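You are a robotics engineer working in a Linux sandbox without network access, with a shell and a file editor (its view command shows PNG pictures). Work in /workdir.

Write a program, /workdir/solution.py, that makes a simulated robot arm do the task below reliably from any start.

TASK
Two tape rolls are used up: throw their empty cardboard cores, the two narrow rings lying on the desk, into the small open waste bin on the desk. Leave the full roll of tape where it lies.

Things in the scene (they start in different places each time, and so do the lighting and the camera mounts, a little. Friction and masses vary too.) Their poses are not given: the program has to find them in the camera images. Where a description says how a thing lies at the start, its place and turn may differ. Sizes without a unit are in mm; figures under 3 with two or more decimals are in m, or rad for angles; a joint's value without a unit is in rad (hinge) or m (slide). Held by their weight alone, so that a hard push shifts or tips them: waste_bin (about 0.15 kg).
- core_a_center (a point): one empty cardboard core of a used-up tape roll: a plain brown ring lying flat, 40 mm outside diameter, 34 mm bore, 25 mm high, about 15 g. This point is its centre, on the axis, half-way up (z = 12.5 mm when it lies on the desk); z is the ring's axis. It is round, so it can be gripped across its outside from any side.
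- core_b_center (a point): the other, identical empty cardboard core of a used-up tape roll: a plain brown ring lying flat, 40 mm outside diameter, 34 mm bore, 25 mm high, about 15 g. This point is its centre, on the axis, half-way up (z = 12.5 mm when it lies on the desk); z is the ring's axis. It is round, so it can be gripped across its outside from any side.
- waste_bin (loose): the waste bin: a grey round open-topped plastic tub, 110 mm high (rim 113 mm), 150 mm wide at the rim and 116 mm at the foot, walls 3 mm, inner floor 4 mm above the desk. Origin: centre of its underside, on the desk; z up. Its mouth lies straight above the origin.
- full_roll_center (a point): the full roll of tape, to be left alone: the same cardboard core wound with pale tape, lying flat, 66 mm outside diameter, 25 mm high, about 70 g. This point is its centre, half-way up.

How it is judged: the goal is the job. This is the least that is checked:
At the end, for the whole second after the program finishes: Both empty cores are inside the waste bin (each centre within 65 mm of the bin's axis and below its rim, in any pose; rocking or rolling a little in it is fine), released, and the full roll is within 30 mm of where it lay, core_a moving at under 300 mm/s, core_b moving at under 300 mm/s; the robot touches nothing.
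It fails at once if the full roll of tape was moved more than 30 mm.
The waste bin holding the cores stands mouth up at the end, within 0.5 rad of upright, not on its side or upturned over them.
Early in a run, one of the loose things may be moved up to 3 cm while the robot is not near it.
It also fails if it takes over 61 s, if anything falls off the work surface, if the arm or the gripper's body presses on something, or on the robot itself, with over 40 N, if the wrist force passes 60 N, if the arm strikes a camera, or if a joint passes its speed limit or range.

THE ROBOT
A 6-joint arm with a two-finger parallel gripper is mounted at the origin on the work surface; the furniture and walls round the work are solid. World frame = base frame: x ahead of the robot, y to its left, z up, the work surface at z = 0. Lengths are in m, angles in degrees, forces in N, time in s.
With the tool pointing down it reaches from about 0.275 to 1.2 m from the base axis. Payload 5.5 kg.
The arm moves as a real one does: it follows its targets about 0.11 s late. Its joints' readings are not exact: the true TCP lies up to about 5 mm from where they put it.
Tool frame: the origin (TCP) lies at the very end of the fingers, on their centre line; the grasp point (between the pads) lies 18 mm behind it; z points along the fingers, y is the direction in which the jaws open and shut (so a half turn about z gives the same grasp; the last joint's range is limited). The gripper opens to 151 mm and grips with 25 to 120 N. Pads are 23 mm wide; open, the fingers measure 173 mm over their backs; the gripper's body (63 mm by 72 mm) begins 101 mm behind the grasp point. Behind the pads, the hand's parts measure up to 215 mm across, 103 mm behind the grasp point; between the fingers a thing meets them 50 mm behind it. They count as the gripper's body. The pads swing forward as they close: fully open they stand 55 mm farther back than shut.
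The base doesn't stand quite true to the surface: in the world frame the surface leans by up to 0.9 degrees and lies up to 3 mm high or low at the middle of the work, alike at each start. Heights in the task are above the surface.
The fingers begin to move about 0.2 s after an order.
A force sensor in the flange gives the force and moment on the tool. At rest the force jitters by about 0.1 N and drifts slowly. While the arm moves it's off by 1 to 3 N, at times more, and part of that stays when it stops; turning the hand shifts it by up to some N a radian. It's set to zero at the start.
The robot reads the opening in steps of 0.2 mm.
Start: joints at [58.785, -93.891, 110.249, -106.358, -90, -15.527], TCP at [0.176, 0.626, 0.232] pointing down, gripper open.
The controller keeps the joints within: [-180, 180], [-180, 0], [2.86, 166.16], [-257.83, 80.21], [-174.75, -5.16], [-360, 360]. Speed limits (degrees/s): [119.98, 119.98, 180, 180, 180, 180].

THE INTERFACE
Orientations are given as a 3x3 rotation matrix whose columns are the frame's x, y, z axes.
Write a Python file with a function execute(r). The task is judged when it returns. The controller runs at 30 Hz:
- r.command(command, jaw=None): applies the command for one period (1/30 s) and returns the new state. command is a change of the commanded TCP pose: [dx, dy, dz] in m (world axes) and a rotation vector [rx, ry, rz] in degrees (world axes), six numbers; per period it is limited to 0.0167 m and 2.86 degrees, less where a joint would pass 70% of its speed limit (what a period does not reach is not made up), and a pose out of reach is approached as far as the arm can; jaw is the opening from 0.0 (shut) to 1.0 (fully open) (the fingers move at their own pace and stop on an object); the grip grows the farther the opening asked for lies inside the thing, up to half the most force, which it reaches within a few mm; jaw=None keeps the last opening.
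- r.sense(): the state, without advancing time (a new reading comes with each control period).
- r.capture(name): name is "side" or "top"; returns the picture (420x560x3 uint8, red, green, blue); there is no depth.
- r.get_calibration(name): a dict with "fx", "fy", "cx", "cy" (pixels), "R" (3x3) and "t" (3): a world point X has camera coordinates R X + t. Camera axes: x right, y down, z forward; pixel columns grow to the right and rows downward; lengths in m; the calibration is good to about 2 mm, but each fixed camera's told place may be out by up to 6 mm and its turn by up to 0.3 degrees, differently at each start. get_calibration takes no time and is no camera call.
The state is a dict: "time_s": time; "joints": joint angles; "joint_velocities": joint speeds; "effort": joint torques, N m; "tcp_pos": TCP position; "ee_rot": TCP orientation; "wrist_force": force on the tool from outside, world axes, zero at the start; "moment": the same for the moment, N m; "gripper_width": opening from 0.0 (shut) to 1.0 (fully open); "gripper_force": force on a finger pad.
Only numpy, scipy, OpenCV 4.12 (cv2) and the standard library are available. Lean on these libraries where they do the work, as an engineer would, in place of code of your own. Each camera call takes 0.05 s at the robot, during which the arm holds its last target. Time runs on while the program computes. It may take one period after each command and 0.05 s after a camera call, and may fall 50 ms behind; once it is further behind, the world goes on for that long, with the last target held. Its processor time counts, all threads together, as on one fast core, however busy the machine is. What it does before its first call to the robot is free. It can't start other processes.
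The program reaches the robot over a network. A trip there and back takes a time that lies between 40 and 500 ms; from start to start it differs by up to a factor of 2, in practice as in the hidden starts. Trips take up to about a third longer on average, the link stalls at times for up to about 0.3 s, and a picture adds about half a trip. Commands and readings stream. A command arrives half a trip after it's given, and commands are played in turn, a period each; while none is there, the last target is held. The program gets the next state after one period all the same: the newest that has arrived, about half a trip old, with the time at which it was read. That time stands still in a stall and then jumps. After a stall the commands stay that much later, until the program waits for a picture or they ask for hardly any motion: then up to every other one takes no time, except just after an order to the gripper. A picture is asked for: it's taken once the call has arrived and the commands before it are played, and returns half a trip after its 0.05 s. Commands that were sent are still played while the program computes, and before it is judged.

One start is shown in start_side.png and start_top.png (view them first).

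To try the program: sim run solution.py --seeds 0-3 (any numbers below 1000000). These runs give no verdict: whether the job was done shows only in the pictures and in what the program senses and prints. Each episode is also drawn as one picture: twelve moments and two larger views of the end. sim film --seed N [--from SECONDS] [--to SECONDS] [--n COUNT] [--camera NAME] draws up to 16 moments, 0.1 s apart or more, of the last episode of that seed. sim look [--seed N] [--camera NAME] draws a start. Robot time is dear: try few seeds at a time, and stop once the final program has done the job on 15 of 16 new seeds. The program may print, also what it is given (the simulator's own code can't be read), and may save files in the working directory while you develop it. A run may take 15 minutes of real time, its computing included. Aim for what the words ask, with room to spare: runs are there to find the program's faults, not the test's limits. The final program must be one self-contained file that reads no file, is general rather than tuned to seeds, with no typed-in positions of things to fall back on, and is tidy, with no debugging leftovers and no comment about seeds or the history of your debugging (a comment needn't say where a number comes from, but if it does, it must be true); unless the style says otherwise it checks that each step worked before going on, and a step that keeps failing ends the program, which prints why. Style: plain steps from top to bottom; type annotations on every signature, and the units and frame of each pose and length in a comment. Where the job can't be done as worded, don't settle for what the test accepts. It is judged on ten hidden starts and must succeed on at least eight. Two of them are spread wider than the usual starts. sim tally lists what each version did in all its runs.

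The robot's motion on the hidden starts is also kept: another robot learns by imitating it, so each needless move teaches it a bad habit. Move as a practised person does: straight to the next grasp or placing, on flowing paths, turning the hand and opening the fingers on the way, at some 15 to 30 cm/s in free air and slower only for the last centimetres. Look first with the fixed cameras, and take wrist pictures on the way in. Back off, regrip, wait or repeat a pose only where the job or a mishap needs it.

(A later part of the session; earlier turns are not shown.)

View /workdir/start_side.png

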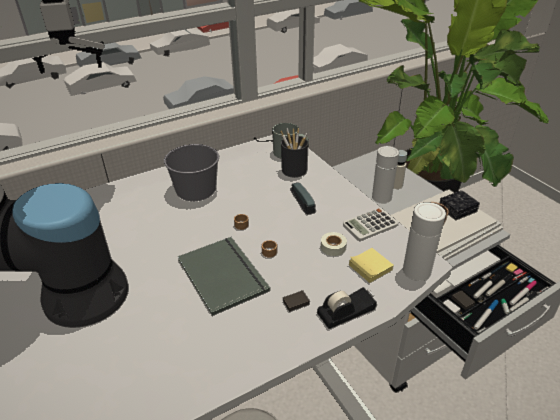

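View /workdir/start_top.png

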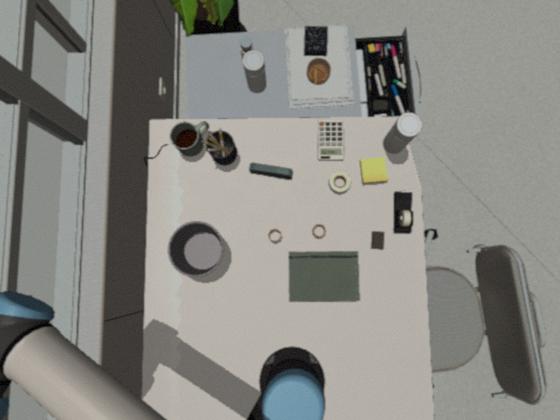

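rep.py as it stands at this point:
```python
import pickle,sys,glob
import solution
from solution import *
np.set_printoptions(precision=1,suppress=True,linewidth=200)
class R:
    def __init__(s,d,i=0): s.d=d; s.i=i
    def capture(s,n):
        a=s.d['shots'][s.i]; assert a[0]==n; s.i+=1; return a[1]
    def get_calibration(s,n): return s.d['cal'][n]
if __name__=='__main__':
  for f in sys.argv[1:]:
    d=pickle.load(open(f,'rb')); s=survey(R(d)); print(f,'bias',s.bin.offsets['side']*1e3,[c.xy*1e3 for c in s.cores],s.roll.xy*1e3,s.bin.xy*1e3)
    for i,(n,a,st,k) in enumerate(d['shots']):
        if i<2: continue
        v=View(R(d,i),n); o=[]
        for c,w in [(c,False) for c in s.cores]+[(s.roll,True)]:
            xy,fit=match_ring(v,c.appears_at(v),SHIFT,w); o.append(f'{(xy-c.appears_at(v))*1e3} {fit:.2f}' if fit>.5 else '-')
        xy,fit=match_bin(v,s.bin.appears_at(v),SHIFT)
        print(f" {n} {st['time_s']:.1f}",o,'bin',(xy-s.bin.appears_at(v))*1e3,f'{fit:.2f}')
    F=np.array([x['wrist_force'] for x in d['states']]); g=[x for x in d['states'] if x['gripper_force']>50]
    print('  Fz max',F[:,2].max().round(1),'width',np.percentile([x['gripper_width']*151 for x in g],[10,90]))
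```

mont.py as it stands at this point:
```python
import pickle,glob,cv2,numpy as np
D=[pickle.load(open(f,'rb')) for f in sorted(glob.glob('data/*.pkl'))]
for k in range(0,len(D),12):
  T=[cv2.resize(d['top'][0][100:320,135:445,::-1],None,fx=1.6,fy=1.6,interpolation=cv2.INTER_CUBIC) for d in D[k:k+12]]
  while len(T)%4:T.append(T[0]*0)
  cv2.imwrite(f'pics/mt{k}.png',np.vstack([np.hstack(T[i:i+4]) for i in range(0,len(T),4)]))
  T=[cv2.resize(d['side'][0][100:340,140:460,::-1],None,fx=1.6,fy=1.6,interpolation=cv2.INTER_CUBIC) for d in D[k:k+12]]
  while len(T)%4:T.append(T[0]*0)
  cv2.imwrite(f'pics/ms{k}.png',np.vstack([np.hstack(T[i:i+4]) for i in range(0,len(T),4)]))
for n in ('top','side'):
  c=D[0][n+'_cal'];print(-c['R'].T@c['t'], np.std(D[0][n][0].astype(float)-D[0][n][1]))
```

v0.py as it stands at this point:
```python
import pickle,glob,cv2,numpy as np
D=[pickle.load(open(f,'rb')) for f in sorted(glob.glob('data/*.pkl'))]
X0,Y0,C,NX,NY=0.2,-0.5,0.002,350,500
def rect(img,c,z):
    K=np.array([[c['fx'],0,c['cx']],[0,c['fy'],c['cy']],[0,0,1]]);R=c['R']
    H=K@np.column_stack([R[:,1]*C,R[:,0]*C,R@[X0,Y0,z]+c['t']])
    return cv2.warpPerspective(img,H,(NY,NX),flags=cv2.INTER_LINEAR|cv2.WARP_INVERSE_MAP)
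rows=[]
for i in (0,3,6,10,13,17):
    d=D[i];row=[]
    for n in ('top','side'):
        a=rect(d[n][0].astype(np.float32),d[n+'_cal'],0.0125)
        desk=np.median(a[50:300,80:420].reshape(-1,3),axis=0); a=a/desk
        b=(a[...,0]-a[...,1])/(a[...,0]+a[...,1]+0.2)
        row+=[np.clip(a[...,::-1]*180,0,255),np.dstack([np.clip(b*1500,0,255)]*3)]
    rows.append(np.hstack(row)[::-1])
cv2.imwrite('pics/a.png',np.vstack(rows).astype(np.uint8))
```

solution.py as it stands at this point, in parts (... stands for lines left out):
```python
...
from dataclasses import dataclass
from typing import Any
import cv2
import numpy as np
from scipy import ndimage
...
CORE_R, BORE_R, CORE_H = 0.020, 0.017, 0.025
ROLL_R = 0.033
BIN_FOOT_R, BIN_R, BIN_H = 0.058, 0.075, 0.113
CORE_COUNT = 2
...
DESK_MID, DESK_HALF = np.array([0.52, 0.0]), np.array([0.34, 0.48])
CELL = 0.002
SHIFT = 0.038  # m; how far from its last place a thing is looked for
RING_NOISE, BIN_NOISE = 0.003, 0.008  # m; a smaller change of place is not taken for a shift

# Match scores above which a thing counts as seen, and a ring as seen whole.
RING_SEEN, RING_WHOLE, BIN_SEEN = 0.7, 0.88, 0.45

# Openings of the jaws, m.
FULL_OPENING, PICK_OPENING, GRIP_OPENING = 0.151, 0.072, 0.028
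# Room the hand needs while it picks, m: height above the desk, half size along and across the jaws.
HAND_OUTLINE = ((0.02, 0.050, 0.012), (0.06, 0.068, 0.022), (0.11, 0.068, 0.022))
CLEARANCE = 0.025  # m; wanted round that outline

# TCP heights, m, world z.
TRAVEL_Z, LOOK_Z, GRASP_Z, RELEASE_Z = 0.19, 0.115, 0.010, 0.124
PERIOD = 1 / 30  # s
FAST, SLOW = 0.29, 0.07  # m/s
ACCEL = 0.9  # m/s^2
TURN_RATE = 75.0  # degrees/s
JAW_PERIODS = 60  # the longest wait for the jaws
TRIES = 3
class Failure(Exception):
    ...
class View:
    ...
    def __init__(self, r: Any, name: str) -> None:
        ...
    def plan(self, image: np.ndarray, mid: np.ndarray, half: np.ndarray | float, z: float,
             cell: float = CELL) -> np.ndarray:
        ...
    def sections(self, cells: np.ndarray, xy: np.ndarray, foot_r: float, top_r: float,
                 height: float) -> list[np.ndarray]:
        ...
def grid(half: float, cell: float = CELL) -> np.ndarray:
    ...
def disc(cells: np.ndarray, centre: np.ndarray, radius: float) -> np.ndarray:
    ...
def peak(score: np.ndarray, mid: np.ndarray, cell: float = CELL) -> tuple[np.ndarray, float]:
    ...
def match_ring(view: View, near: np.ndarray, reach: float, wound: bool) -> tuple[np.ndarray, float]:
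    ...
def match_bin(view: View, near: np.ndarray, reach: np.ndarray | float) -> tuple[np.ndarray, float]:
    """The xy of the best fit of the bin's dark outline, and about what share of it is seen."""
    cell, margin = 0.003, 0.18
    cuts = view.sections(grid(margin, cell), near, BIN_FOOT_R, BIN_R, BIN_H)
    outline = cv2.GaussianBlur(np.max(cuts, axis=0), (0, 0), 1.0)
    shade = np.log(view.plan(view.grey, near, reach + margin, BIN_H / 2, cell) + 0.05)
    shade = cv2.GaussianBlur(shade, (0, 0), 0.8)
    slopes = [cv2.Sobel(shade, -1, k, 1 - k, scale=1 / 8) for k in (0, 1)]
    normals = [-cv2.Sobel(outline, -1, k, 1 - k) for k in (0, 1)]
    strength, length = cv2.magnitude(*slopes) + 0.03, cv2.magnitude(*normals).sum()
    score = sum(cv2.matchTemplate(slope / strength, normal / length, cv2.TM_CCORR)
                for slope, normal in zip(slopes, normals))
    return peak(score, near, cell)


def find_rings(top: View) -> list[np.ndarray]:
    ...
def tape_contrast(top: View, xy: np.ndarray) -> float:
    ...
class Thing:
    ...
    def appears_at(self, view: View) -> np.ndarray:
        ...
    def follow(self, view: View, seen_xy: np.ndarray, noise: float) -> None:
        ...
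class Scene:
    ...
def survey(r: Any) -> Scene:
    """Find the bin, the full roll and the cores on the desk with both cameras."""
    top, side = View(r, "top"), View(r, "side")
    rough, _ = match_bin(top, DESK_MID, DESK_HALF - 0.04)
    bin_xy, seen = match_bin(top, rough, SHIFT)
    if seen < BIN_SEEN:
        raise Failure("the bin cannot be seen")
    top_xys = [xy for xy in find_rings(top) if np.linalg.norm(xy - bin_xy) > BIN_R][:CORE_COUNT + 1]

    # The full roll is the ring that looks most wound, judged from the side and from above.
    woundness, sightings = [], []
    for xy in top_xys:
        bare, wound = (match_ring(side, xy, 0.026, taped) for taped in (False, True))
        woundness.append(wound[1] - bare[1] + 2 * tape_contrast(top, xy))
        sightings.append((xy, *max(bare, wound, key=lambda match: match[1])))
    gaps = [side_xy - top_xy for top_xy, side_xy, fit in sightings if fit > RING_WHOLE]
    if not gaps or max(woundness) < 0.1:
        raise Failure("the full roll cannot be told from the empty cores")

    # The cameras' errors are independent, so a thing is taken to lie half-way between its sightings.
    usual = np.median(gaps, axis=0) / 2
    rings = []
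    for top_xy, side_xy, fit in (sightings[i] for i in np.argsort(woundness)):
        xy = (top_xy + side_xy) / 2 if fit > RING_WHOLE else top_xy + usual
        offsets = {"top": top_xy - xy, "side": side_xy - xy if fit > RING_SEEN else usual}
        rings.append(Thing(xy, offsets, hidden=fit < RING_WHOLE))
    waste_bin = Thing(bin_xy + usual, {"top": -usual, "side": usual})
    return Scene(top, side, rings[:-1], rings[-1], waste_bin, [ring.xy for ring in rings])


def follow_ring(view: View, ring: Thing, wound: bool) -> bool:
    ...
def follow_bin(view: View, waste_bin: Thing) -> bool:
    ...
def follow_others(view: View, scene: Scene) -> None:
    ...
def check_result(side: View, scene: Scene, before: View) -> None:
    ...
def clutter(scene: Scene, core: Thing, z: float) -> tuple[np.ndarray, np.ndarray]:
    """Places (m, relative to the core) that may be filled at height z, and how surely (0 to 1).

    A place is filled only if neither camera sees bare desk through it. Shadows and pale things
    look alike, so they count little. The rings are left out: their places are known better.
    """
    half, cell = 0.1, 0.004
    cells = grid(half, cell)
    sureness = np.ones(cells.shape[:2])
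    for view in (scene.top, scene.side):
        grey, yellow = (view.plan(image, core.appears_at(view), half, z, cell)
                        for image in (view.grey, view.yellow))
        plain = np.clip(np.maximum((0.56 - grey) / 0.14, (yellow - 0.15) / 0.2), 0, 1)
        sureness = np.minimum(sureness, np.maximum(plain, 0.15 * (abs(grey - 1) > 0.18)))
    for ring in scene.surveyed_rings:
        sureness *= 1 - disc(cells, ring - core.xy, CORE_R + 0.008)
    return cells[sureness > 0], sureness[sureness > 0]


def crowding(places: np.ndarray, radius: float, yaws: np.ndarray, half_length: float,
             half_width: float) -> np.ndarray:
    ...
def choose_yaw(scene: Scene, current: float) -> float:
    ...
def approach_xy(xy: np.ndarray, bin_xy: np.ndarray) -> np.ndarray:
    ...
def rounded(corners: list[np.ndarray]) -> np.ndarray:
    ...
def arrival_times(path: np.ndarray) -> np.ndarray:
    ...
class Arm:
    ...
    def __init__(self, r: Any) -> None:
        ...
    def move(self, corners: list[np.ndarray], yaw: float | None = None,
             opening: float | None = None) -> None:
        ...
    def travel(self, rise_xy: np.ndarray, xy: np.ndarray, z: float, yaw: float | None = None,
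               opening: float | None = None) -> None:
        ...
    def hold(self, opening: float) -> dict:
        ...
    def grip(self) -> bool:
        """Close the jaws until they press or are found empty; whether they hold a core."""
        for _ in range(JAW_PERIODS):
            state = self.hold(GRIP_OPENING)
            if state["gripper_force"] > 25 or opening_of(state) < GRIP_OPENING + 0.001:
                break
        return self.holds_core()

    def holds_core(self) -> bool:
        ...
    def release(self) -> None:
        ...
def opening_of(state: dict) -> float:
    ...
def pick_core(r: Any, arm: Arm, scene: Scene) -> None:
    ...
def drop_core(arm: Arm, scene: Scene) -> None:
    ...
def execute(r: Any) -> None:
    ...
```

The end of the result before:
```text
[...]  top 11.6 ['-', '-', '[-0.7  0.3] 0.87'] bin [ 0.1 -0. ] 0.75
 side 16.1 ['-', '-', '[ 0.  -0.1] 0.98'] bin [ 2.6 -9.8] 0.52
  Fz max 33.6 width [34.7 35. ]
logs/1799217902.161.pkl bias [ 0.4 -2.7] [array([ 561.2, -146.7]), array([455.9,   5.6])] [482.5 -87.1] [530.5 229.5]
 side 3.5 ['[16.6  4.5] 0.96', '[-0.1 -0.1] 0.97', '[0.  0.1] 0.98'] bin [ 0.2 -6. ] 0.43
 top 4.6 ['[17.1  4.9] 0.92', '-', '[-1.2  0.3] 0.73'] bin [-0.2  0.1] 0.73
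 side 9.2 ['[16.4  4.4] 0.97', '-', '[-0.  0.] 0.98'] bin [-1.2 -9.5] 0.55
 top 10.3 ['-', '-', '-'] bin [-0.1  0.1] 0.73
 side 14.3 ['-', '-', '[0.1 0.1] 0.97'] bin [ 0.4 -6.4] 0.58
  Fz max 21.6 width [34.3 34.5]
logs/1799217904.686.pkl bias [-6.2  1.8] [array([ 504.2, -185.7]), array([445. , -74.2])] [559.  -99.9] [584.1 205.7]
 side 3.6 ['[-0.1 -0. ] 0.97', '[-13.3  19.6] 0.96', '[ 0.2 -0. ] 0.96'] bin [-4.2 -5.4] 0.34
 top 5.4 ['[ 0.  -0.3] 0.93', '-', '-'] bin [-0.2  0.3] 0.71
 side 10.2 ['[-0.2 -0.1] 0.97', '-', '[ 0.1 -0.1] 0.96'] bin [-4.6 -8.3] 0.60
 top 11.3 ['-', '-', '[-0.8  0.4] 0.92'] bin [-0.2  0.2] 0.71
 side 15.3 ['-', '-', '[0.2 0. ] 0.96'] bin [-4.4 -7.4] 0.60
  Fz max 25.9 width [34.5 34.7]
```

```bash
cd /workdir; cat > edit4.py <<'E'
s=open('solution.py').read()
def rep(a,b):
    global s
    assert s.count(a)==1,a
    s=s.replace(a,b)
rep('''    normals = [-cv2.Sobel(outline, -1, k, 1 - k) for k in (0, 1)]
''','''    # From the side the rim stands against whatever is behind it, so only the body counts there.
    counted = 1 - cv2.dilate(cuts[-1], np.ones((7, 7))) if view.name == "side" else 1
    normals = [-cv2.Sobel(outline, -1, k, 1 - k) * counted for k in (0, 1)]
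''')
rep('0.072, 0.028','0.072, 0.033')
rep('state["gripper_force"] > 25 or opening_of(state) < GRIP_OPENING + 0.001','state["gripper_force"] > 20 or opening_of(state) < GRIP_OPENING + 0.0005')
open('solution.py','w').write(s)
E
python3 edit4.py; python3 rep.py logs/* old/* | grep side | sed 's/\[.*bin/ bin/'; cat > t4.py <<'E'
import pickle,glob
from solution import *
np.set_printoptions(precision=1,suppress=True,linewidth=200)
class R:
    def __init__(s,d): s.d=d
    def capture(s,n): return s.d[n][0]
    def get_calibration(s,n): return s.d[n+'_cal']
for f in sorted(glob.glob('data/*.pkl')):
    d=pickle.load(open(f,'rb')); s=survey(R(d)); p=s.bin.appears_at(s.side)
    b,sb=match_bin(s.side,p+[.02,-.02],SHIFT); print((b-p)*1e3,round(sb,2),[round(match_bin(s.side,p+o,SHIFT)[1],2) for o in ([-.07,0],[.07,0],[0,.08],[0,-.08])])
E
python3 t4.py; cat > prof.py <<'E'
import pickle,sys,cv2,numpy as np
im=np.full((250*len(sys.argv[1:]),1600,3),255,np.uint8)
for k,f in enumerate(sys.argv[1:]):
    S=pickle.load(open(f,'rb'))['states']; t=np.array([s['time_s'] for s in S]); u=np.r_[True,np.diff(t)>0]; S=[s for s,x in zip(S,u) if x]; t=t[u]
    P=np.array([s['tcp_pos'] for s in S]); v=np.linalg.norm(np.gradient(P,t,axis=0),axis=1)
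    for y,c in((v*600,(0,0,255)),(P[:,2]*900,(255,0,0)),(np.array([s['gripper_width']*200 for s in S]),(0,160,0)),(np.array([s['wrist_force'][2]*3 for s in S]),(0,0,0))):
        cv2.polylines(im,[np.c_[t*95,250*k+235-y].astype(np.int32)],False,c)
cv2.imwrite('pics/a.png',im)
E
python3 prof.py logs/*
```

View /workdir/pics/a.png

```text
 side 2.9  bin [6.1 5.3] 0.61
 side 7.8  bin [7.4 5.5] 0.61
 side 12.2  bin [7.1 3.9] 0.76
 side 3.1  bin [ 2.8 -5. ] 0.73
 side 8.8  bin [ 3.1 -4.1] 0.71
 side 14.1  bin [6.1 2.7] 0.72
 side 4.1  bin [2.2 2.1] 0.48
 side 10.4  bin [ 4.6 -3.2] 0.70
 side 16.1  bin [ 5.  -2.4] 0.70
 side 3.5  bin [ 3. -0.] 0.58
 side 9.2  bin [ 4.3 -0.9] 0.72
 side 14.3  bin [ 4.5 -0.1] 0.72
 side 3.6  bin [1.6 2.7] 0.48
 side 10.2  bin [1.6 1.6] 0.78
 side 15.3  bin [1.6 1.6] 0.78
 side 3.4  bin [-0.7  5. ] 0.75
 side 9.2  bin [0.3 4.3] 0.78
 side 14.1  bin [-0.4  2.9] 0.80
 side 4.0  bin [18.8 -9.2] 0.57
 side 9.9  bin [19.1 -6.2] 0.59
 side 14.7  bin [ 19.8 -10.6] 0.80
 side 2.8  bin [6.4 5. ] 0.58
 side 7.7  bin [6.6 6.8] 0.77
 side 11.2  bin [7.7 5.2] 0.75
 side 14.5  bin [7.5 5.5] 0.60
 side 19.0  bin [7.  3.8] 0.76
[ 3.4 -0.5] 0.78 [0.27, 0.19, 0.22, 0.27]
[ 0.2 -0.9] 0.75 [0.25, 0.2, 0.28, 0.53]
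[8.1 4.5] 0.75 [0.15, 0.21, 0.29, 0.33]
[2.6 1.6] 0.78 [0.21, 0.1, 0.24, 0.46]
[0.5 3.2] 0.77 [0.3, 0.19, 0.26, 0.43]
[1.8 1.3] 0.84 [0.28, 0.19, 0.24, 0.48]
[ 5.2 -3.7] 0.68 [0.2, 0.15, 0.25, 0.37]
[ 3.6 -2.9] 0.72 [0.21, 0.14, 0.26, 0.46]
[ 4.3 -1.6] 0.73 [0.12, 0.2, 0.21, 0.45]
[1.9 1.1] 0.78 [0.3, 0.18, 0.27, 0.35]
[ 0.6 -0.1] 0.72 [0.15, 0.18, 0.23, 0.34]
[-2.5 -0.7] 0.75 [0.21, 0.11, 0.28, 0.37]
[-3.6 -1.7] 0.82 [0.26, 0.1, 0.28, 0.41]
[-0.4 -1.6] 0.76 [0.21, 0.19, 0.28, 0.42]
[ 2.3 -1.4] 0.8 [0.17, 0.15, 0.22, 0.3]
[ 3.2 -0.8] 0.82 [0.06, 0.12, 0.22, 0.4]
[ 0.1 -0.5] 0.79 [0.26, 0.16, 0.25, 0.4]
[ 0.8 -0.3] 0.79 [0.23, 0.15, 0.2, 0.38]
[2.8 6.7] 0.76 [0.09, 0.25, 0.28, 0.31]
[ 0.1 -0.1] 0.8 [0.13, 0.2, 0.21, 0.36]
[ 2.  -7.9] 0.82 [0.23, 0.2, 0.24, 0.36]
[-0.6 -9.3] 0.74 [0.1, 0.23, 0.12, 0.36]
[-2.9 -0.4] 0.78 [0.18, 0.16, 0.24, 0.39]
[1.3 2.9] 0.77 [0.18, 0.18, 0.28, 0.47]
[5. 1.] 0.77 [0.24, 0.18, 0.17, 0.46]
[3.1 0.3] 0.76 [0.16, 0.24, 0.33, 0.26]
```

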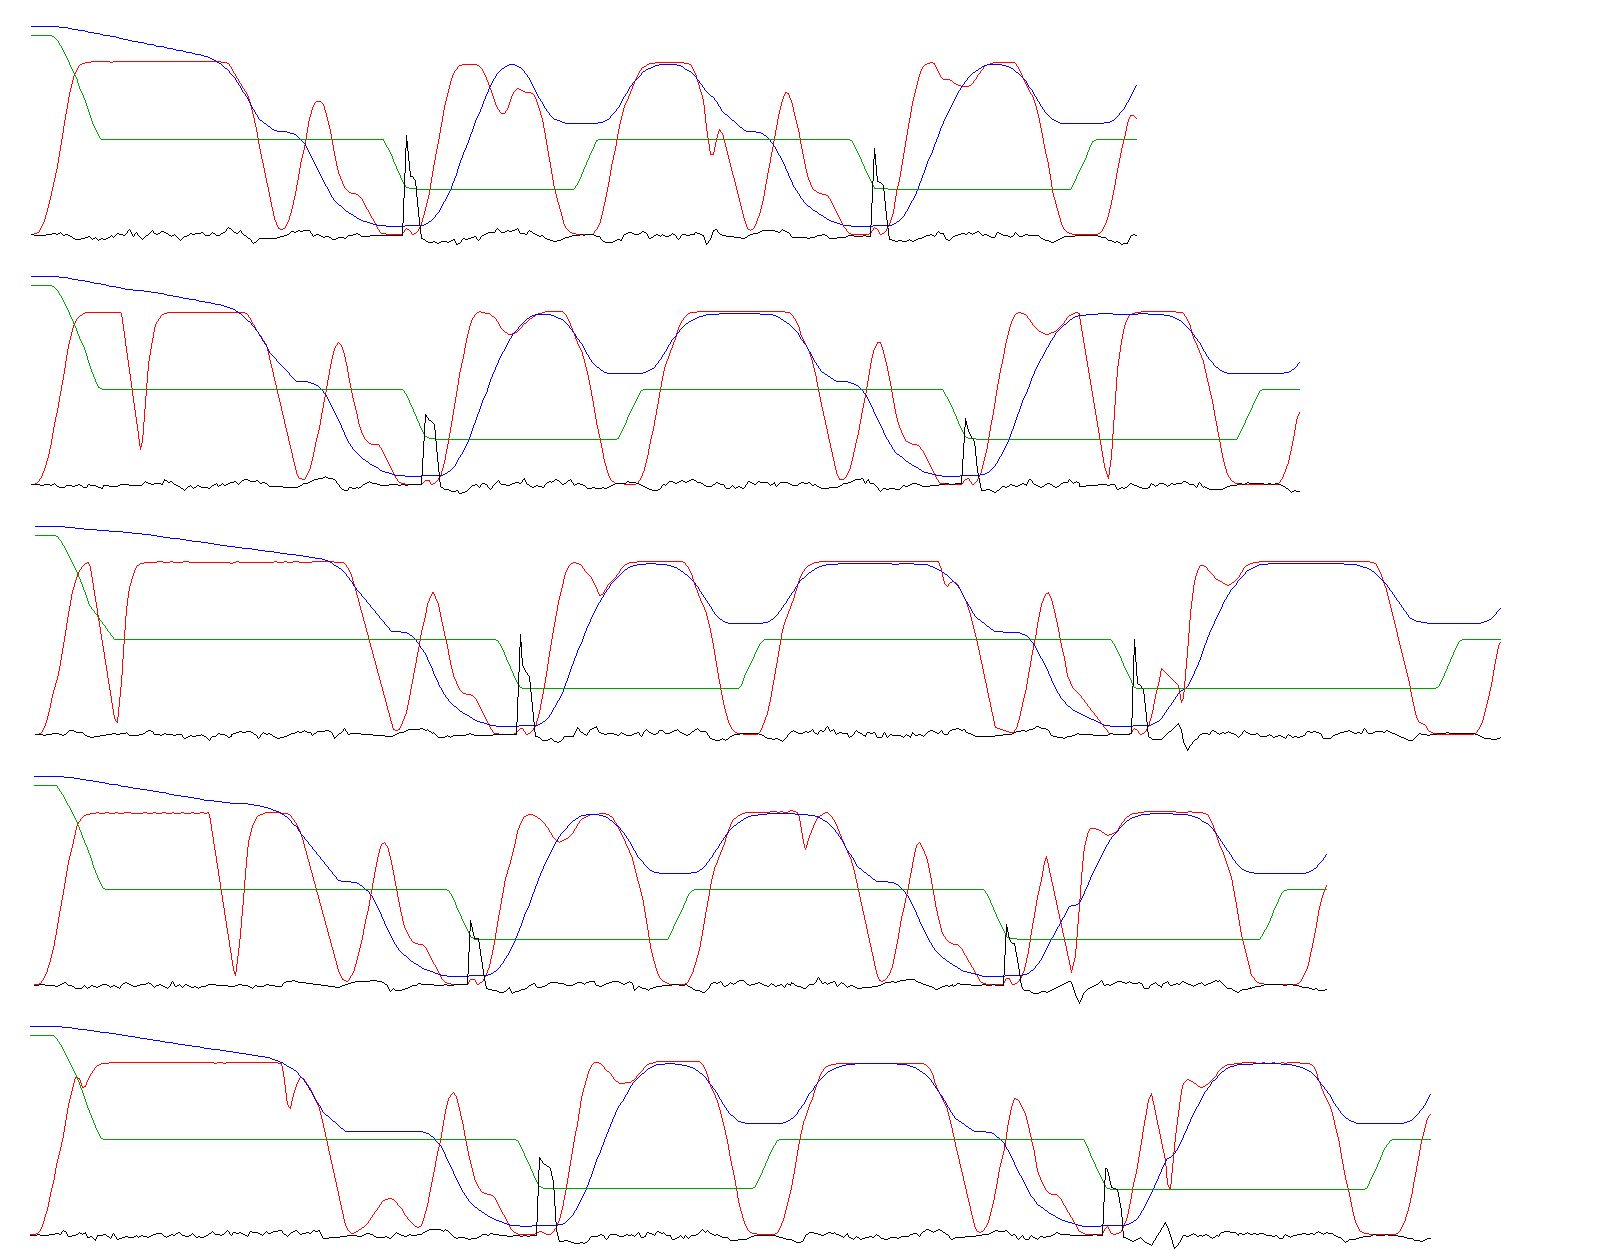

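```bash
cd /workdir; cat > edit5.py <<'E'
s=open('solution.py').read()
def rep(a,b):
    global s
    assert s.count(a)==1,a
    s=s.replace(a,b)
rep('''    waste_bin = Thing(bin_xy + usual, {"top": -usual, "side": usual})
''','''    side_xy, seen = match_bin(side, bin_xy + 2 * usual, 0.018)
    side_offset = side_xy - bin_xy - usual if seen > BIN_SEEN else usual
    waste_bin = Thing(bin_xy + usual, {"top": -usual, "side": side_offset})
''')
rep('0.15 * (abs(grey - 1) > 0.18)','(0.15 + 3 * z) * (abs(grey - 1) > 0.18)')
rep('''look alike, so they count little. The rings are left out: their places are known better.''','''look alike, so they count little near the desk. The rings are left out: they are known better.''')
open('solution.py','w').write(s)
E
python3 edit5.py; cat > t5.py <<'E'
from rep import *
for f in sorted(glob.glob('logs/*')):
    d=pickle.load(open(f,'rb')); s=survey(R(d)); last=View(R(d,len(d['shots'])-1),'side'); mid=View(R(d,4),'side')
    for now,bef in((last,s.side),(mid,last)):
        try: check_result(now,s,bef); print('ok',end=' | ')
        except Failure as e: print(e,end=' | ')
    print()
E
python3 t5.py; mv logs/* old; cat solution.py wrap.py > dev.py; cp dev.py miss.py; cat >> miss.py <<'E'
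_mv=Arm.move; _n=[0]
def _move(self,c,yaw=None,opening=None):
    if c[-1][2]==GRASP_Z and not _n[0]: _n[0]=1; c=[c[0],c[1]+[0,0,.03]]
    _mv(self,c,yaw,opening)
Arm.move=_move
E
sim run miss.py --seeds 10; python3 rep.py logs/*; python3 -c "
import pickle,glob
print(max(s['gripper_force'] for s in pickle.load(open(glob.glob('logs/*')[0],'rb'))['states']))"; cat solution.py
```

```text
ok | a core lies outside the bin | 
ok | a core lies outside the bin | 
ok | a core lies outside the bin | 
ok | a core lies outside the bin | 
ok | a core lies outside the bin | 
seed 10: ran (17.44 s, 0.06 s of it while the program computed)
  peaks (forces smoothed over 0.04 s; joint_speed as a share of its limit): {'wrist_N': 19.63, 'joint_speed': 0.28}
  printed:
    The grip missed the core.
    Both cores are in the bin.
    /workdir/logs/1799218049.812.pkl
seed 10 drawn, picture: /workdir/pics/film_38_10.png
1 run
logs/1799218049.812.pkl bias [0.6 5.1] [array([524.7, -28.6]), array([535.2, 107.5])] [453.9 -68.7] [524.1 290.3]
 side 3.2 ['[-0.  0.] 0.97', '[0.  0.2] 0.97', '[-0.1 -0.1] 0.95'] bin [0.3 0.5] 0.71
 top 4.0 ['[0. 0.] 0.93', '-', '-'] bin [-0.2 -1.2] 0.57
 side 5.8 ['[-0.   0.1] 0.97', '[0.1 0.2] 0.97', '[-0.1 -0.1] 0.95'] bin [ 0.6 -0.1] 0.68
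 top 6.9 ['[0. 0.] 0.93', '-', '-'] bin [-0.   1.2] 0.56
 side 11.1 ['[-0.   0.1] 0.97', '-', '[ 0.3 -0.4] 0.95'] bin [-0.1 -0.1] 0.73
 top 12.4 ['-', '-', '-'] bin [0.1 0.3] 0.77
 side 16.1 ['-', '-', '[-0.1 -0.2] 0.93'] bin [0.2 0.2] 0.68
  Fz max 29.3 width [34.5 34.7]
59.08416441861256
"""Drop the two empty tape cores into the waste bin and leave the full roll alone.

Unless a comment says otherwise, lengths are in m and positions in the world (base) frame;
"xy" is a position on the desk. The tool always points down. Its yaw, in degrees, is the
direction of its x axis about world z; the jaws move at right angles to that.
"""
from dataclasses import dataclass
from typing import Any

import cv2
import numpy as np
from scipy import ndimage

# Sizes of the things, m.
CORE_R, BORE_R, CORE_H = 0.020, 0.017, 0.025
ROLL_R = 0.033
BIN_FOOT_R, BIN_R, BIN_H = 0.058, 0.075, 0.113
CORE_COUNT = 2

# The searched part of the desk: middle and half size (m, world xy), and its map's cell (m).
DESK_MID, DESK_HALF = np.array([0.52, 0.0]), np.array([0.34, 0.48])
CELL = 0.002
SHIFT = 0.038  # m; how far from its last place a thing is looked for
RING_NOISE, BIN_NOISE = 0.003, 0.008  # m; a smaller change of place is not taken for a shift

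# Match scores above which a thing counts as seen, and a ring as seen whole.
RING_SEEN, RING_WHOLE, BIN_SEEN = 0.7, 0.88, 0.45

# Openings of the jaws, m.
FULL_OPENING, PICK_OPENING, GRIP_OPENING = 0.151, 0.072, 0.033
# Room the hand needs while it picks, m: height above the desk, half size along and across the jaws.
HAND_OUTLINE = ((0.02, 0.050, 0.012), (0.06, 0.068, 0.022), (0.11, 0.068, 0.022))
CLEARANCE = 0.025  # m; wanted round that outline

# TCP heights, m, world z.
TRAVEL_Z, LOOK_Z, GRASP_Z, RELEASE_Z = 0.19, 0.115, 0.010, 0.124

PERIOD = 1 / 30  # s
FAST, SLOW = 0.29, 0.07  # m/s
ACCEL = 0.9  # m/s^2
TURN_RATE = 75.0  # degrees/s
JAW_PERIODS = 60  # the longest wait for the jaws
TRIES = 3


class Failure(Exception):
    """A step that cannot be made to work."""


# ---------------------------------------------------------------- seeing

class View:
    """One picture, with its colours taken relative to the desk's."""

    def __init__(self, r: Any, name: str) -> None:
        self.name = name
        cal = r.get_calibration(name)
        self.K = np.array([[cal["fx"], 0, cal["cx"]], [0, cal["fy"], cal["cy"]], [0, 0, 1]])
        self.R, self.t = np.asarray(cal["R"]), np.asarray(cal["t"])  # world to camera, m
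        self.eye = -self.R.T @ self.t  # camera position, m, world
        rgb = r.capture(name).astype(np.float32)
        desk = np.median(self.plan(rgb, DESK_MID, 0.7 * DESK_HALF, 0.0, 0.01), axis=(0, 1))
        red, green, blue = (plane / float(level) for plane, level in zip(cv2.split(rgb), desk))
        self.grey = (red + green + blue) / 3
        self.brown = (red - green) / (red + green + 0.2)
        self.yellow = green - blue

    def plan(self, image: np.ndarray, mid: np.ndarray, half: np.ndarray | float, z: float,
             cell: float = CELL) -> np.ndarray:
        """The image cast on the level plane at height z, over mid +- half; rows run along x."""
        n = np.round(np.broadcast_to(half, 2) / cell).astype(int)
        corner = np.append(mid - n * cell, z)
        to_camera = np.column_stack([self.R[:, 1] * cell, self.R[:, 0] * cell,
                                     self.R @ corner + self.t])
        return cv2.warpPerspective(image, self.K @ to_camera, (2 * n[1] + 1, 2 * n[0] + 1),
                                   flags=cv2.INTER_LINEAR | cv2.WARP_INVERSE_MAP,
                                   borderMode=cv2.BORDER_REPLICATE)

    def sections(self, cells: np.ndarray, xy: np.ndarray, foot_r: float, top_r: float,
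                 height: float) -> list[np.ndarray]:
        """Level cuts, foot to top, of a round thing at xy as they show in a plan half-way up it."""
        cuts = []
        for k in np.linspace(0, 1, 7):
            scale = (self.eye[2] - height / 2) / (self.eye[2] - k * height)
            cuts.append(disc(cells, (xy - self.eye[:2]) * (scale - 1),
                             (foot_r + k * (top_r - foot_r)) * scale))
        return cuts


def grid(half: float, cell: float = CELL) -> np.ndarray:
    """The xy of each cell of a square map, relative to its middle."""
    n = round(half / cell)
    return np.stack(np.mgrid[-n:n + 1, -n:n + 1] * cell, axis=-1, dtype=np.float32)


def disc(cells: np.ndarray, centre: np.ndarray, radius: float) -> np.ndarray:
    """How much of each cell a disc covers."""
    x, y = np.float32(centre)
    inside = float(radius) - cv2.magnitude(cells[..., 0] - x, cells[..., 1] - y)
    return np.clip(inside / CELL + 0.5, 0, 1)


def peak(score: np.ndarray, mid: np.ndarray, cell: float = CELL) -> tuple[np.ndarray, float]:
    """The xy and the value of the highest peak of a map centred on mid."""
    best = np.unravel_index(np.argmax(score), score.shape)
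    excess = score - (score[best] - 0.08)
    hills, _ = ndimage.label(excess > 0)
    at = np.array(ndimage.center_of_mass(excess * (hills == hills[best])))
    return mid + (at - (np.array(score.shape) - 1) / 2) * cell, float(score[best])


def match_ring(view: View, near: np.ndarray, reach: float, wound: bool) -> tuple[np.ndarray, float]:
    """The xy and correlation of the best fit of a flat-lying core within reach of near.

    Tape hides the outer wall of a wound core, so from the side it shows less brown.
    """
    margin = 0.046
    outer = view.sections(grid(margin), near, CORE_R, CORE_R, CORE_H)
    bore = view.sections(grid(margin), near, BORE_R, BORE_R, CORE_H)
    outline = np.max(outer, axis=0)
    pattern = (outer[-1] if wound else outline) - np.min(bore, axis=0)
    pattern = cv2.GaussianBlur(pattern, (0, 0), 0.8)
    # Correlate only in and just round the outline, so that close neighbours do not count.
    mask = cv2.dilate(outline, cv2.getStructuringElement(cv2.MORPH_ELLIPSE, (9, 9)))
    mask /= mask.sum()
    pattern -= (pattern * mask).sum()
    weights = pattern * mask / np.sqrt((pattern ** 2 * mask).sum())
    brown = view.plan(view.brown, near, margin + reach, CORE_H / 2)
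    mean = cv2.matchTemplate(brown, mask, cv2.TM_CCORR)
    variance = cv2.matchTemplate(brown ** 2, mask, cv2.TM_CCORR) - mean ** 2
    score = cv2.matchTemplate(brown, weights, cv2.TM_CCORR) / np.sqrt(variance + 2e-5)
    return peak(score * disc(grid(reach), np.zeros(2), reach + CELL), near)


def match_bin(view: View, near: np.ndarray, reach: np.ndarray | float) -> tuple[np.ndarray, float]:
    """The xy of the best fit of the bin's dark outline, and about what share of it is seen."""
    cell, margin = 0.003, 0.18
    cuts = view.sections(grid(margin, cell), near, BIN_FOOT_R, BIN_R, BIN_H)
    outline = cv2.GaussianBlur(np.max(cuts, axis=0), (0, 0), 1.0)
    shade = np.log(view.plan(view.grey, near, reach + margin, BIN_H / 2, cell) + 0.05)
    shade = cv2.GaussianBlur(shade, (0, 0), 0.8)
    slopes = [cv2.Sobel(shade, -1, k, 1 - k, scale=1 / 8) for k in (0, 1)]
    # From the side the rim stands against whatever is behind it, so only the body counts there.
    counted = 1 - cv2.dilate(cuts[-1], np.ones((7, 7))) if view.name == "side" else 1
    normals = [-cv2.Sobel(outline, -1, k, 1 - k) * counted for k in (0, 1)]
    strength, length = cv2.magnitude(*slopes) + 0.03, cv2.magnitude(*normals).sum()
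    score = sum(cv2.matchTemplate(slope / strength, normal / length, cv2.TM_CCORR)
                for slope, normal in zip(slopes, normals))
    return peak(score, near, cell)


def find_rings(top: View) -> list[np.ndarray]:
    """The xy of every brown ring of a core's size seen from above, the clearest first."""
    cells, middle = grid(0.028), np.zeros(2)
    pattern = disc(cells, middle, CORE_R + 0.001) - disc(cells, middle, BORE_R - 0.001)
    score = cv2.matchTemplate(top.plan(top.brown, DESK_MID, DESK_HALF, CORE_H / 2),
                              cv2.GaussianBlur(pattern, (0, 0), 0.8), cv2.TM_CCOEFF_NORMED)
    is_ring = (score > 0.58) & (score == cv2.dilate(score, np.ones((21, 21))))
    spots = np.argwhere(is_ring)[np.argsort(-score[is_ring])]
    rough = DESK_MID + (spots - (np.array(score.shape) - 1) / 2) * CELL
    return [match_ring(top, xy, 0.008, False)[0] for xy in rough]


def tape_contrast(top: View, xy: np.ndarray) -> float:
    """How much the band where a ring at xy would carry tape differs from the desk round it."""
    radius = np.linalg.norm(grid(0.046), axis=-1)
    band, around = abs(radius - 0.028) < 0.003, abs(radius - 0.042) < 0.004
    plans = [top.plan(image, xy, 0.046, CORE_H / 2) for image in (top.grey, top.yellow)]
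    return float(sum(max(np.median(p[band]) - np.median(p[around]), 0) for p in plans))


@dataclass
class Thing:
    """A thing on the desk, and where each camera, with its own error, puts it."""
    xy: np.ndarray  # m, world
    offsets: dict[str, np.ndarray]  # m, by camera name: where it appears, less xy
    hidden: bool = False  # from the side camera

    def appears_at(self, view: View) -> np.ndarray:
        """Its xy according to this view's camera."""
        return self.xy + self.offsets[view.name]

    def follow(self, view: View, seen_xy: np.ndarray, noise: float) -> None:
        """Take over a shift seen in this view, if it is larger than noise (m)."""
        shift = seen_xy - self.appears_at(view)
        if np.linalg.norm(shift) > noise:
            self.xy = self.xy + shift


@dataclass
class Scene:
    """The things, and the pictures they were found in."""
    top: View
    side: View
    cores: list[Thing]  # those still on the desk, the next to be picked first
    roll: Thing
    bin: Thing
    surveyed_rings: list[np.ndarray]  # xy of the cores and, last, the roll in these pictures


def survey(r: Any) -> Scene:
    """Find the bin, the full roll and the cores on the desk with both cameras."""
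    top, side = View(r, "top"), View(r, "side")
    rough, _ = match_bin(top, DESK_MID, DESK_HALF - 0.04)
    bin_xy, seen = match_bin(top, rough, SHIFT)
    if seen < BIN_SEEN:
        raise Failure("the bin cannot be seen")
    top_xys = [xy for xy in find_rings(top) if np.linalg.norm(xy - bin_xy) > BIN_R][:CORE_COUNT + 1]

    # The full roll is the ring that looks most wound, judged from the side and from above.
    woundness, sightings = [], []
    for xy in top_xys:
        bare, wound = (match_ring(side, xy, 0.026, taped) for taped in (False, True))
        woundness.append(wound[1] - bare[1] + 2 * tape_contrast(top, xy))
        sightings.append((xy, *max(bare, wound, key=lambda match: match[1])))
    gaps = [side_xy - top_xy for top_xy, side_xy, fit in sightings if fit > RING_WHOLE]
    if not gaps or max(woundness) < 0.1:
        raise Failure("the full roll cannot be told from the empty cores")

    # The cameras' errors are independent, so a thing is taken to lie half-way between its sightings.
    usual = np.median(gaps, axis=0) / 2
    rings = []
    for top_xy, side_xy, fit in (sightings[i] for i in np.argsort(woundness)):
        xy = (top_xy + side_xy) / 2 if fit > RING_WHOLE else top_xy + usual
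        offsets = {"top": top_xy - xy, "side": side_xy - xy if fit > RING_SEEN else usual}
        rings.append(Thing(xy, offsets, hidden=fit < RING_WHOLE))
    side_xy, seen = match_bin(side, bin_xy + 2 * usual, 0.018)
    side_offset = side_xy - bin_xy - usual if seen > BIN_SEEN else usual
    waste_bin = Thing(bin_xy + usual, {"top": -usual, "side": side_offset})
    return Scene(top, side, rings[:-1], rings[-1], waste_bin, [ring.xy for ring in rings])


def follow_ring(view: View, ring: Thing, wound: bool) -> bool:
    """Look for a ring near its last place and follow any shift; whether it was seen."""
    xy, fit = match_ring(view, ring.appears_at(view), SHIFT, wound)
    if fit > RING_SEEN:
        ring.follow(view, xy, RING_NOISE)
    return fit > RING_SEEN


def follow_bin(view: View, waste_bin: Thing) -> bool:
    """Look for the upright bin near its last place and follow any shift; whether it was seen."""
    xy, seen = match_bin(view, waste_bin.appears_at(view), SHIFT)
    if seen > BIN_SEEN:
        waste_bin.follow(view, xy, BIN_NOISE)
    return seen > BIN_SEEN


def follow_others(view: View, scene: Scene) -> None:
    """Follow any shift of the things other than the core being picked."""
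    for core in scene.cores[1:]:
        follow_ring(view, core, False)
    follow_ring(view, scene.roll, True)
    follow_bin(view, scene.bin)


def check_result(side: View, scene: Scene, before: View) -> None:
    """The bin must still stand, and nothing as brown as a core may have come to lie on the desk."""
    if not follow_bin(side, scene.bin):
        raise Failure("the bin no longer stands where it was")
    cardboard = scene.side.plan(scene.side.brown, scene.surveyed_rings[-1], CORE_R, CORE_H)
    level = 0.65 * np.percentile(cardboard, 85)
    now, then = (v.plan(v.brown, DESK_MID, DESK_HALF, CORE_H) > level for v in (side, before))
    spots = np.argwhere(ndimage.binary_erosion(now & ~then, iterations=3))
    spots_xy = DESK_MID + (spots - (np.array(now.shape) - 1) / 2) * CELL
    if np.any(np.linalg.norm(spots_xy - scene.roll.xy, axis=1) > ROLL_R + 0.01):
        raise Failure("a core lies outside the bin")


# ---------------------------------------------------------------- choosing the grasp

def clutter(scene: Scene, core: Thing, z: float) -> tuple[np.ndarray, np.ndarray]:
    """Places (m, relative to the core) that may be filled at height z, and how surely (0 to 1).

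    A place is filled only if neither camera sees bare desk through it. Shadows and pale things
    look alike, so they count little near the desk. The rings are left out: they are known better.
    """
    half, cell = 0.1, 0.004
    cells = grid(half, cell)
    sureness = np.ones(cells.shape[:2])
    for view in (scene.top, scene.side):
        grey, yellow = (view.plan(image, core.appears_at(view), half, z, cell)
                        for image in (view.grey, view.yellow))
        plain = np.clip(np.maximum((0.56 - grey) / 0.14, (yellow - 0.15) / 0.2), 0, 1)
        sureness = np.minimum(sureness, np.maximum(plain, (0.15 + 3 * z) * (abs(grey - 1) > 0.18)))
    for ring in scene.surveyed_rings:
        sureness *= 1 - disc(cells, ring - core.xy, CORE_R + 0.008)
    return cells[sureness > 0], sureness[sureness > 0]


def crowding(places: np.ndarray, radius: float, yaws: np.ndarray, half_length: float,
             half_width: float) -> np.ndarray:
    """For each yaw and each disc (m, relative to the TCP): 0 if well clear, 1 if the hand touches."""
    cos, sin = np.cos(np.radians(yaws))[:, None], np.sin(np.radians(yaws))[:, None]
    across = abs(places[:, 0] * cos + places[:, 1] * sin)
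    along = abs(places[:, 1] * cos - places[:, 0] * sin)
    gap = np.hypot(np.maximum(across - half_width, 0), np.maximum(along - half_length, 0))
    return np.maximum(1 - (gap - radius) / CLEARANCE, 0) ** 2


def choose_yaw(scene: Scene, current: float) -> float:
    """The yaw that leaves the hand room round the next core, with no more turning than needed."""
    core = scene.cores[0]
    yaws = current + np.arange(-90, 90, 3.0)
    cost = 0.25 * abs(yaws - current) / 90
    for z, *size in HAND_OUTLINE:
        known = [(scene.bin, BIN_FOOT_R + (BIN_R - BIN_FOOT_R) * z / BIN_H)]
        if z < CORE_H:
            known += [(scene.roll, ROLL_R)] + [(other, CORE_R) for other in scene.cores[1:]]
        for thing, radius in known:
            cost += 2 * crowding((thing.xy - core.xy)[None], radius, yaws, *size)[:, 0]
        places, sureness = clutter(scene, core, z)
        cost += np.max(crowding(places, 0.0, yaws, *size) * sureness, axis=1, initial=0)
    return float(yaws[np.argmin(cost)])


def approach_xy(xy: np.ndarray, bin_xy: np.ndarray) -> np.ndarray:
    """Where the hand passes rim height on its way to or from xy: set back if the bin is close."""
    away = xy - bin_xy
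    return bin_xy + away * max(1.0, (BIN_R + CORE_R + CLEARANCE) / np.linalg.norm(away))


# ---------------------------------------------------------------- moving

def rounded(corners: list[np.ndarray]) -> np.ndarray:
    """Closely spaced points along a line through the corners, with each bend rounded off."""
    points = [corners[0]]
    u = np.linspace(0, 1, 40)[:, None]
    for i in range(1, len(corners) - 1):
        ends = []
        for j in (i - 1, i + 1):
            leg = corners[j] - corners[i]
            share = 1.0 if j in (0, len(corners) - 1) else 0.5
            ends.append(corners[i] + leg * min(share, 0.14 / max(np.linalg.norm(leg), 1e-9)))
        points.extend((1 - u) ** 2 * ends[0] + 2 * u * (1 - u) * corners[i] + u ** 2 * ends[1])
    points = np.array(points + [corners[-1]])
    along = np.append(0, np.cumsum(np.linalg.norm(np.diff(points, axis=0), axis=1)))
    even = np.linspace(0, along[-1], int(along[-1] / 0.002) + 3)
    return np.column_stack([np.interp(even, along, axis) for axis in points.T])


def arrival_times(path: np.ndarray) -> np.ndarray:
    """When (s) to pass each point: from rest to rest, easing off in bends and near the desk."""
    steps = np.diff(path, axis=0)
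    ds = np.linalg.norm(steps, axis=1).mean() + 1e-9
    bend = np.linalg.norm(np.diff(steps, axis=0), axis=1) / ds ** 2  # curvature, 1/m
    limit = np.pad(np.minimum(FAST, np.sqrt(1.5 * ACCEL / (bend + 1e-9))), 1)
    if path[-1, 2] < CORE_H:
        limit = np.where(path[:, 2] < CORE_H + 0.005, np.minimum(limit, SLOW), limit)
    gain = 2 * ACCEL * ds * np.arange(len(path))
    forward = np.minimum.accumulate(limit ** 2 - gain) + gain
    backward = np.minimum.accumulate((limit ** 2 + gain)[::-1])[::-1] - gain
    speed = np.sqrt(np.maximum(np.minimum(forward, backward), 0))
    return np.append(0, np.cumsum(2 * ds / (speed[:-1] + speed[1:])))


class Arm:
    """The commanded TCP position (m, world) and yaw (degrees), and the moves made with them."""

    def __init__(self, r: Any) -> None:
        self.r = r
        state = r.sense()
        self.pos = np.array(state["tcp_pos"], dtype=float)
        self.yaw = float(np.degrees(np.arctan2(state["ee_rot"][1][0], state["ee_rot"][0][0])))

    def move(self, corners: list[np.ndarray], yaw: float | None = None,
             opening: float | None = None) -> None:
        """Sweep past the corners (m, world) to the last, turning and opening on the way."""
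        path = rounded([self.pos, *corners])
        times = arrival_times(path)
        turn = 0.0 if yaw is None else yaw - self.yaw
        turn_share = 0.85  # of the move's time
        count = int(max(times[-1], 1.5 * abs(turn) / TURN_RATE / turn_share) / PERIOD) + 1
        for phase in np.arange(1, count + 1) / count:
            pos = np.array([np.interp(phase * times[-1], times, axis) for axis in path.T])
            u = min(phase / turn_share, 1.0)
            step = 0.0 if yaw is None else yaw - turn * (1 - u * u * (3 - 2 * u)) - self.yaw
            self.r.command([*(pos - self.pos), 0, 0, step],
                           None if opening is None else opening / FULL_OPENING)
            self.pos, self.yaw = pos, self.yaw + step

    def travel(self, rise_xy: np.ndarray, xy: np.ndarray, z: float, yaw: float | None = None,
               opening: float | None = None) -> None:
        """Go up towards rise_xy, across above everything on the desk, and down to z over xy."""
        rise = [np.append(rise_xy, TRAVEL_Z)] if self.pos[2] < TRAVEL_Z else []
        self.move([*rise, np.append(xy, max(z, TRAVEL_Z)), np.append(xy, z)], yaw, opening)

    def hold(self, opening: float) -> dict:
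        """Stay put for one period with this opening asked for; the newest state."""
        return self.r.command(np.zeros(6), opening / FULL_OPENING)

    def grip(self) -> bool:
        """Close the jaws until they press or are found empty; whether they hold a core."""
        for _ in range(JAW_PERIODS):
            state = self.hold(GRIP_OPENING)
            if state["gripper_force"] > 20 or opening_of(state) < GRIP_OPENING + 0.0005:
                break
        return self.holds_core()

    def holds_core(self) -> bool:
        """Whether the pads press on something as wide as a core."""
        state = self.r.sense()
        return state["gripper_force"] > 10 and opening_of(state) < 2 * CORE_R + 0.005

    def release(self) -> None:
        """Open the jaws and wait until they are clear of a core."""
        for _ in range(JAW_PERIODS):
            state = self.hold(PICK_OPENING)
            if state["gripper_force"] < 1 and opening_of(state) > 2 * CORE_R + 0.008:
                return
        raise Failure("the jaws do not open")


def opening_of(state: dict) -> float:
    """The jaws' opening in a state, m."""
    return state["gripper_width"] * FULL_OPENING


# ---------------------------------------------------------------- the job

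def pick_core(r: Any, arm: Arm, scene: Scene) -> None:
    """Come down over the next core, check its place, and grip it."""
    core = scene.cores[0]
    arm.travel(arm.pos[:2], approach_xy(core.xy, scene.bin.xy), LOOK_Z,
               choose_yaw(scene, arm.yaw), PICK_OPENING)
    for _ in range(TRIES):
        # Things may have shifted meanwhile; the side camera sees under the hand.
        side = View(r, "side")
        if not follow_ring(side, core, False) and not core.hidden:
            raise Failure("the core is no longer where it was seen")
        follow_others(side, scene)

        above = np.append(approach_xy(core.xy, scene.bin.xy), LOOK_Z)  # m, world
        yaw = choose_yaw(scene, arm.yaw)
        if abs(yaw - arm.yaw) > 15:  # too much to turn on the way down
            arm.move([above], yaw)
        arm.move([above, np.append(core.xy, GRASP_Z)], yaw)

        # While the fingers close there is time for a look from above.
        arm.hold(GRIP_OPENING)
        follow_others(View(r, "top"), scene)
        if arm.grip():
            scene.cores.pop(0)
            return
        print("The grip missed the core.")
        arm.release()
        arm.move([above])
    raise Failure("the core cannot be gripped")


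def drop_core(arm: Arm, scene: Scene) -> None:
    """Carry the held core to the middle of the bin's mouth and let it go."""
    arm.travel(approach_xy(arm.pos[:2], scene.bin.xy), scene.bin.xy, RELEASE_Z)
    if not arm.holds_core():
        raise Failure("the core was lost on the way to the bin")
    arm.release()


def execute(r: Any) -> None:
    """Bin both cores; after a mishap, move out of the cameras' way and survey the desk afresh."""
    cv2.setNumThreads(1)
    arm = Arm(r)
    out_of_view = arm.pos.copy()  # m, world
    first_view, dropped = None, 0
    for attempt in range(TRIES):
        try:
            if attempt:
                arm.travel(arm.pos[:2], out_of_view[:2], out_of_view[2], opening=PICK_OPENING)
            scene = survey(r)
            first_view = first_view or scene.side
            scene.cores.sort(key=lambda core: np.linalg.norm(core.xy - arm.pos[:2]))
            while scene.cores:
                pick_core(r, arm, scene)
                drop_core(arm, scene)
                dropped += 1
            arm.move([np.append(arm.pos[:2], max(arm.pos[2], TRAVEL_Z))])
            if dropped < CORE_COUNT:
                raise Failure("not every core can be found")
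            check_result(View(r, "side"), scene, first_view)
            print("Both cores are in the bin.")
            return
        except Failure as failure:
            print(f"Attempt {attempt + 1} failed: {failure}.")
    print("Stopping: the job is not done.")
```

```bash
cd /workdir; sed -i 's/0.072, 0.033/0.072, 0.028/; s/GRIP_OPENING + 0.0005/GRIP_OPENING + 0.001/' solution.py
python3 - <<'E'
s=open('/workdir/solution.py').read()
for a,b in [("cell, margin = 0.003, 0.18\n","cell, margin = 0.003, 0.18  # m\n"),("margin = 0.046\n","margin = 0.046  # m\n"),("half, cell = 0.1, 0.004\n","half, cell = 0.1, 0.004  # m\n")]:
    assert s.count(a)==1; s=s.replace(a,b)
open('/workdir/solution.py','w').write(s)
E
sim run solution.py --seeds 100-107
```

```text
seed 100: ran (16.5 s, 0.06 s of it while the program computed)
  peaks (forces smoothed over 0.04 s; joint_speed as a share of its limit): {'wrist_N': 18.49, 'joint_speed': 0.43}
  printed:
    Both cores are in the bin.
seed 101: ran (15.42 s, 0.07 s of it while the program computed)
  peaks (forces smoothed over 0.04 s; joint_speed as a share of its limit): {'wrist_N': 17.7, 'joint_speed': 0.39}
  printed:
    Both cores are in the bin.
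seed 102: ran (15.54 s, 0.1 s of it while the program computed)
  peaks (forces smoothed over 0.04 s; joint_speed as a share of its limit): {'wrist_N': 15.82, 'joint_speed': 0.45}
  printed:
    Both cores are in the bin.
seed 103: ran (19.19 s, 0.07 s of it while the program computed)
  peaks (forces smoothed over 0.04 s; joint_speed as a share of its limit): {'wrist_N': 15.53, 'joint_speed': 0.45}
  printed:
    Both cores are in the bin.
seed 104: ran (13.35 s)
  peaks (forces smoothed over 0.04 s; joint_speed as a share of its limit): {'wrist_N': 19.35, 'joint_speed': 0.28}
  printed:
    Both cores are in the bin.
seed 105: ran (15.63 s, 0.07 s of it while the program computed)
  peaks (forces smoothed over 0.04 s; joint_speed as a share of its limit): {'wrist_N': 24.84, 'joint_speed': 0.5}
  printed:
    Both cores are in the bin.
seed 106: ran (18.07 s)
  peaks (forces smoothed over 0.04 s; joint_speed as a share of its limit): {'wrist_N': 22.64, 'joint_speed': 0.37}
  printed:
    Both cores are in the bin.
seed 107: ran (14.45 s)
  peaks (forces smoothed over 0.04 s; joint_speed as a share of its limit): {'wrist_N': 20.7, 'joint_speed': 0.44}
  printed:
    Both cores are in the bin.
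seed 100 drawn, picture: /workdir/pics/film_46_100.png
seed 101 drawn, picture: /workdir/pics/film_46_101.png
seed 102 drawn, picture: /workdir/pics/film_46_102.png
seed 103 drawn, picture: /workdir/pics/film_46_103.png
seed 104 drawn, picture: /workdir/pics/film_46_104.png
seed 105 drawn, picture: /workdir/pics/film_46_105.png
seed 106 drawn, picture: /workdir/pics/film_46_106.png
seed 107 drawn, picture: /workdir/pics/film_46_107.png
8 run
```

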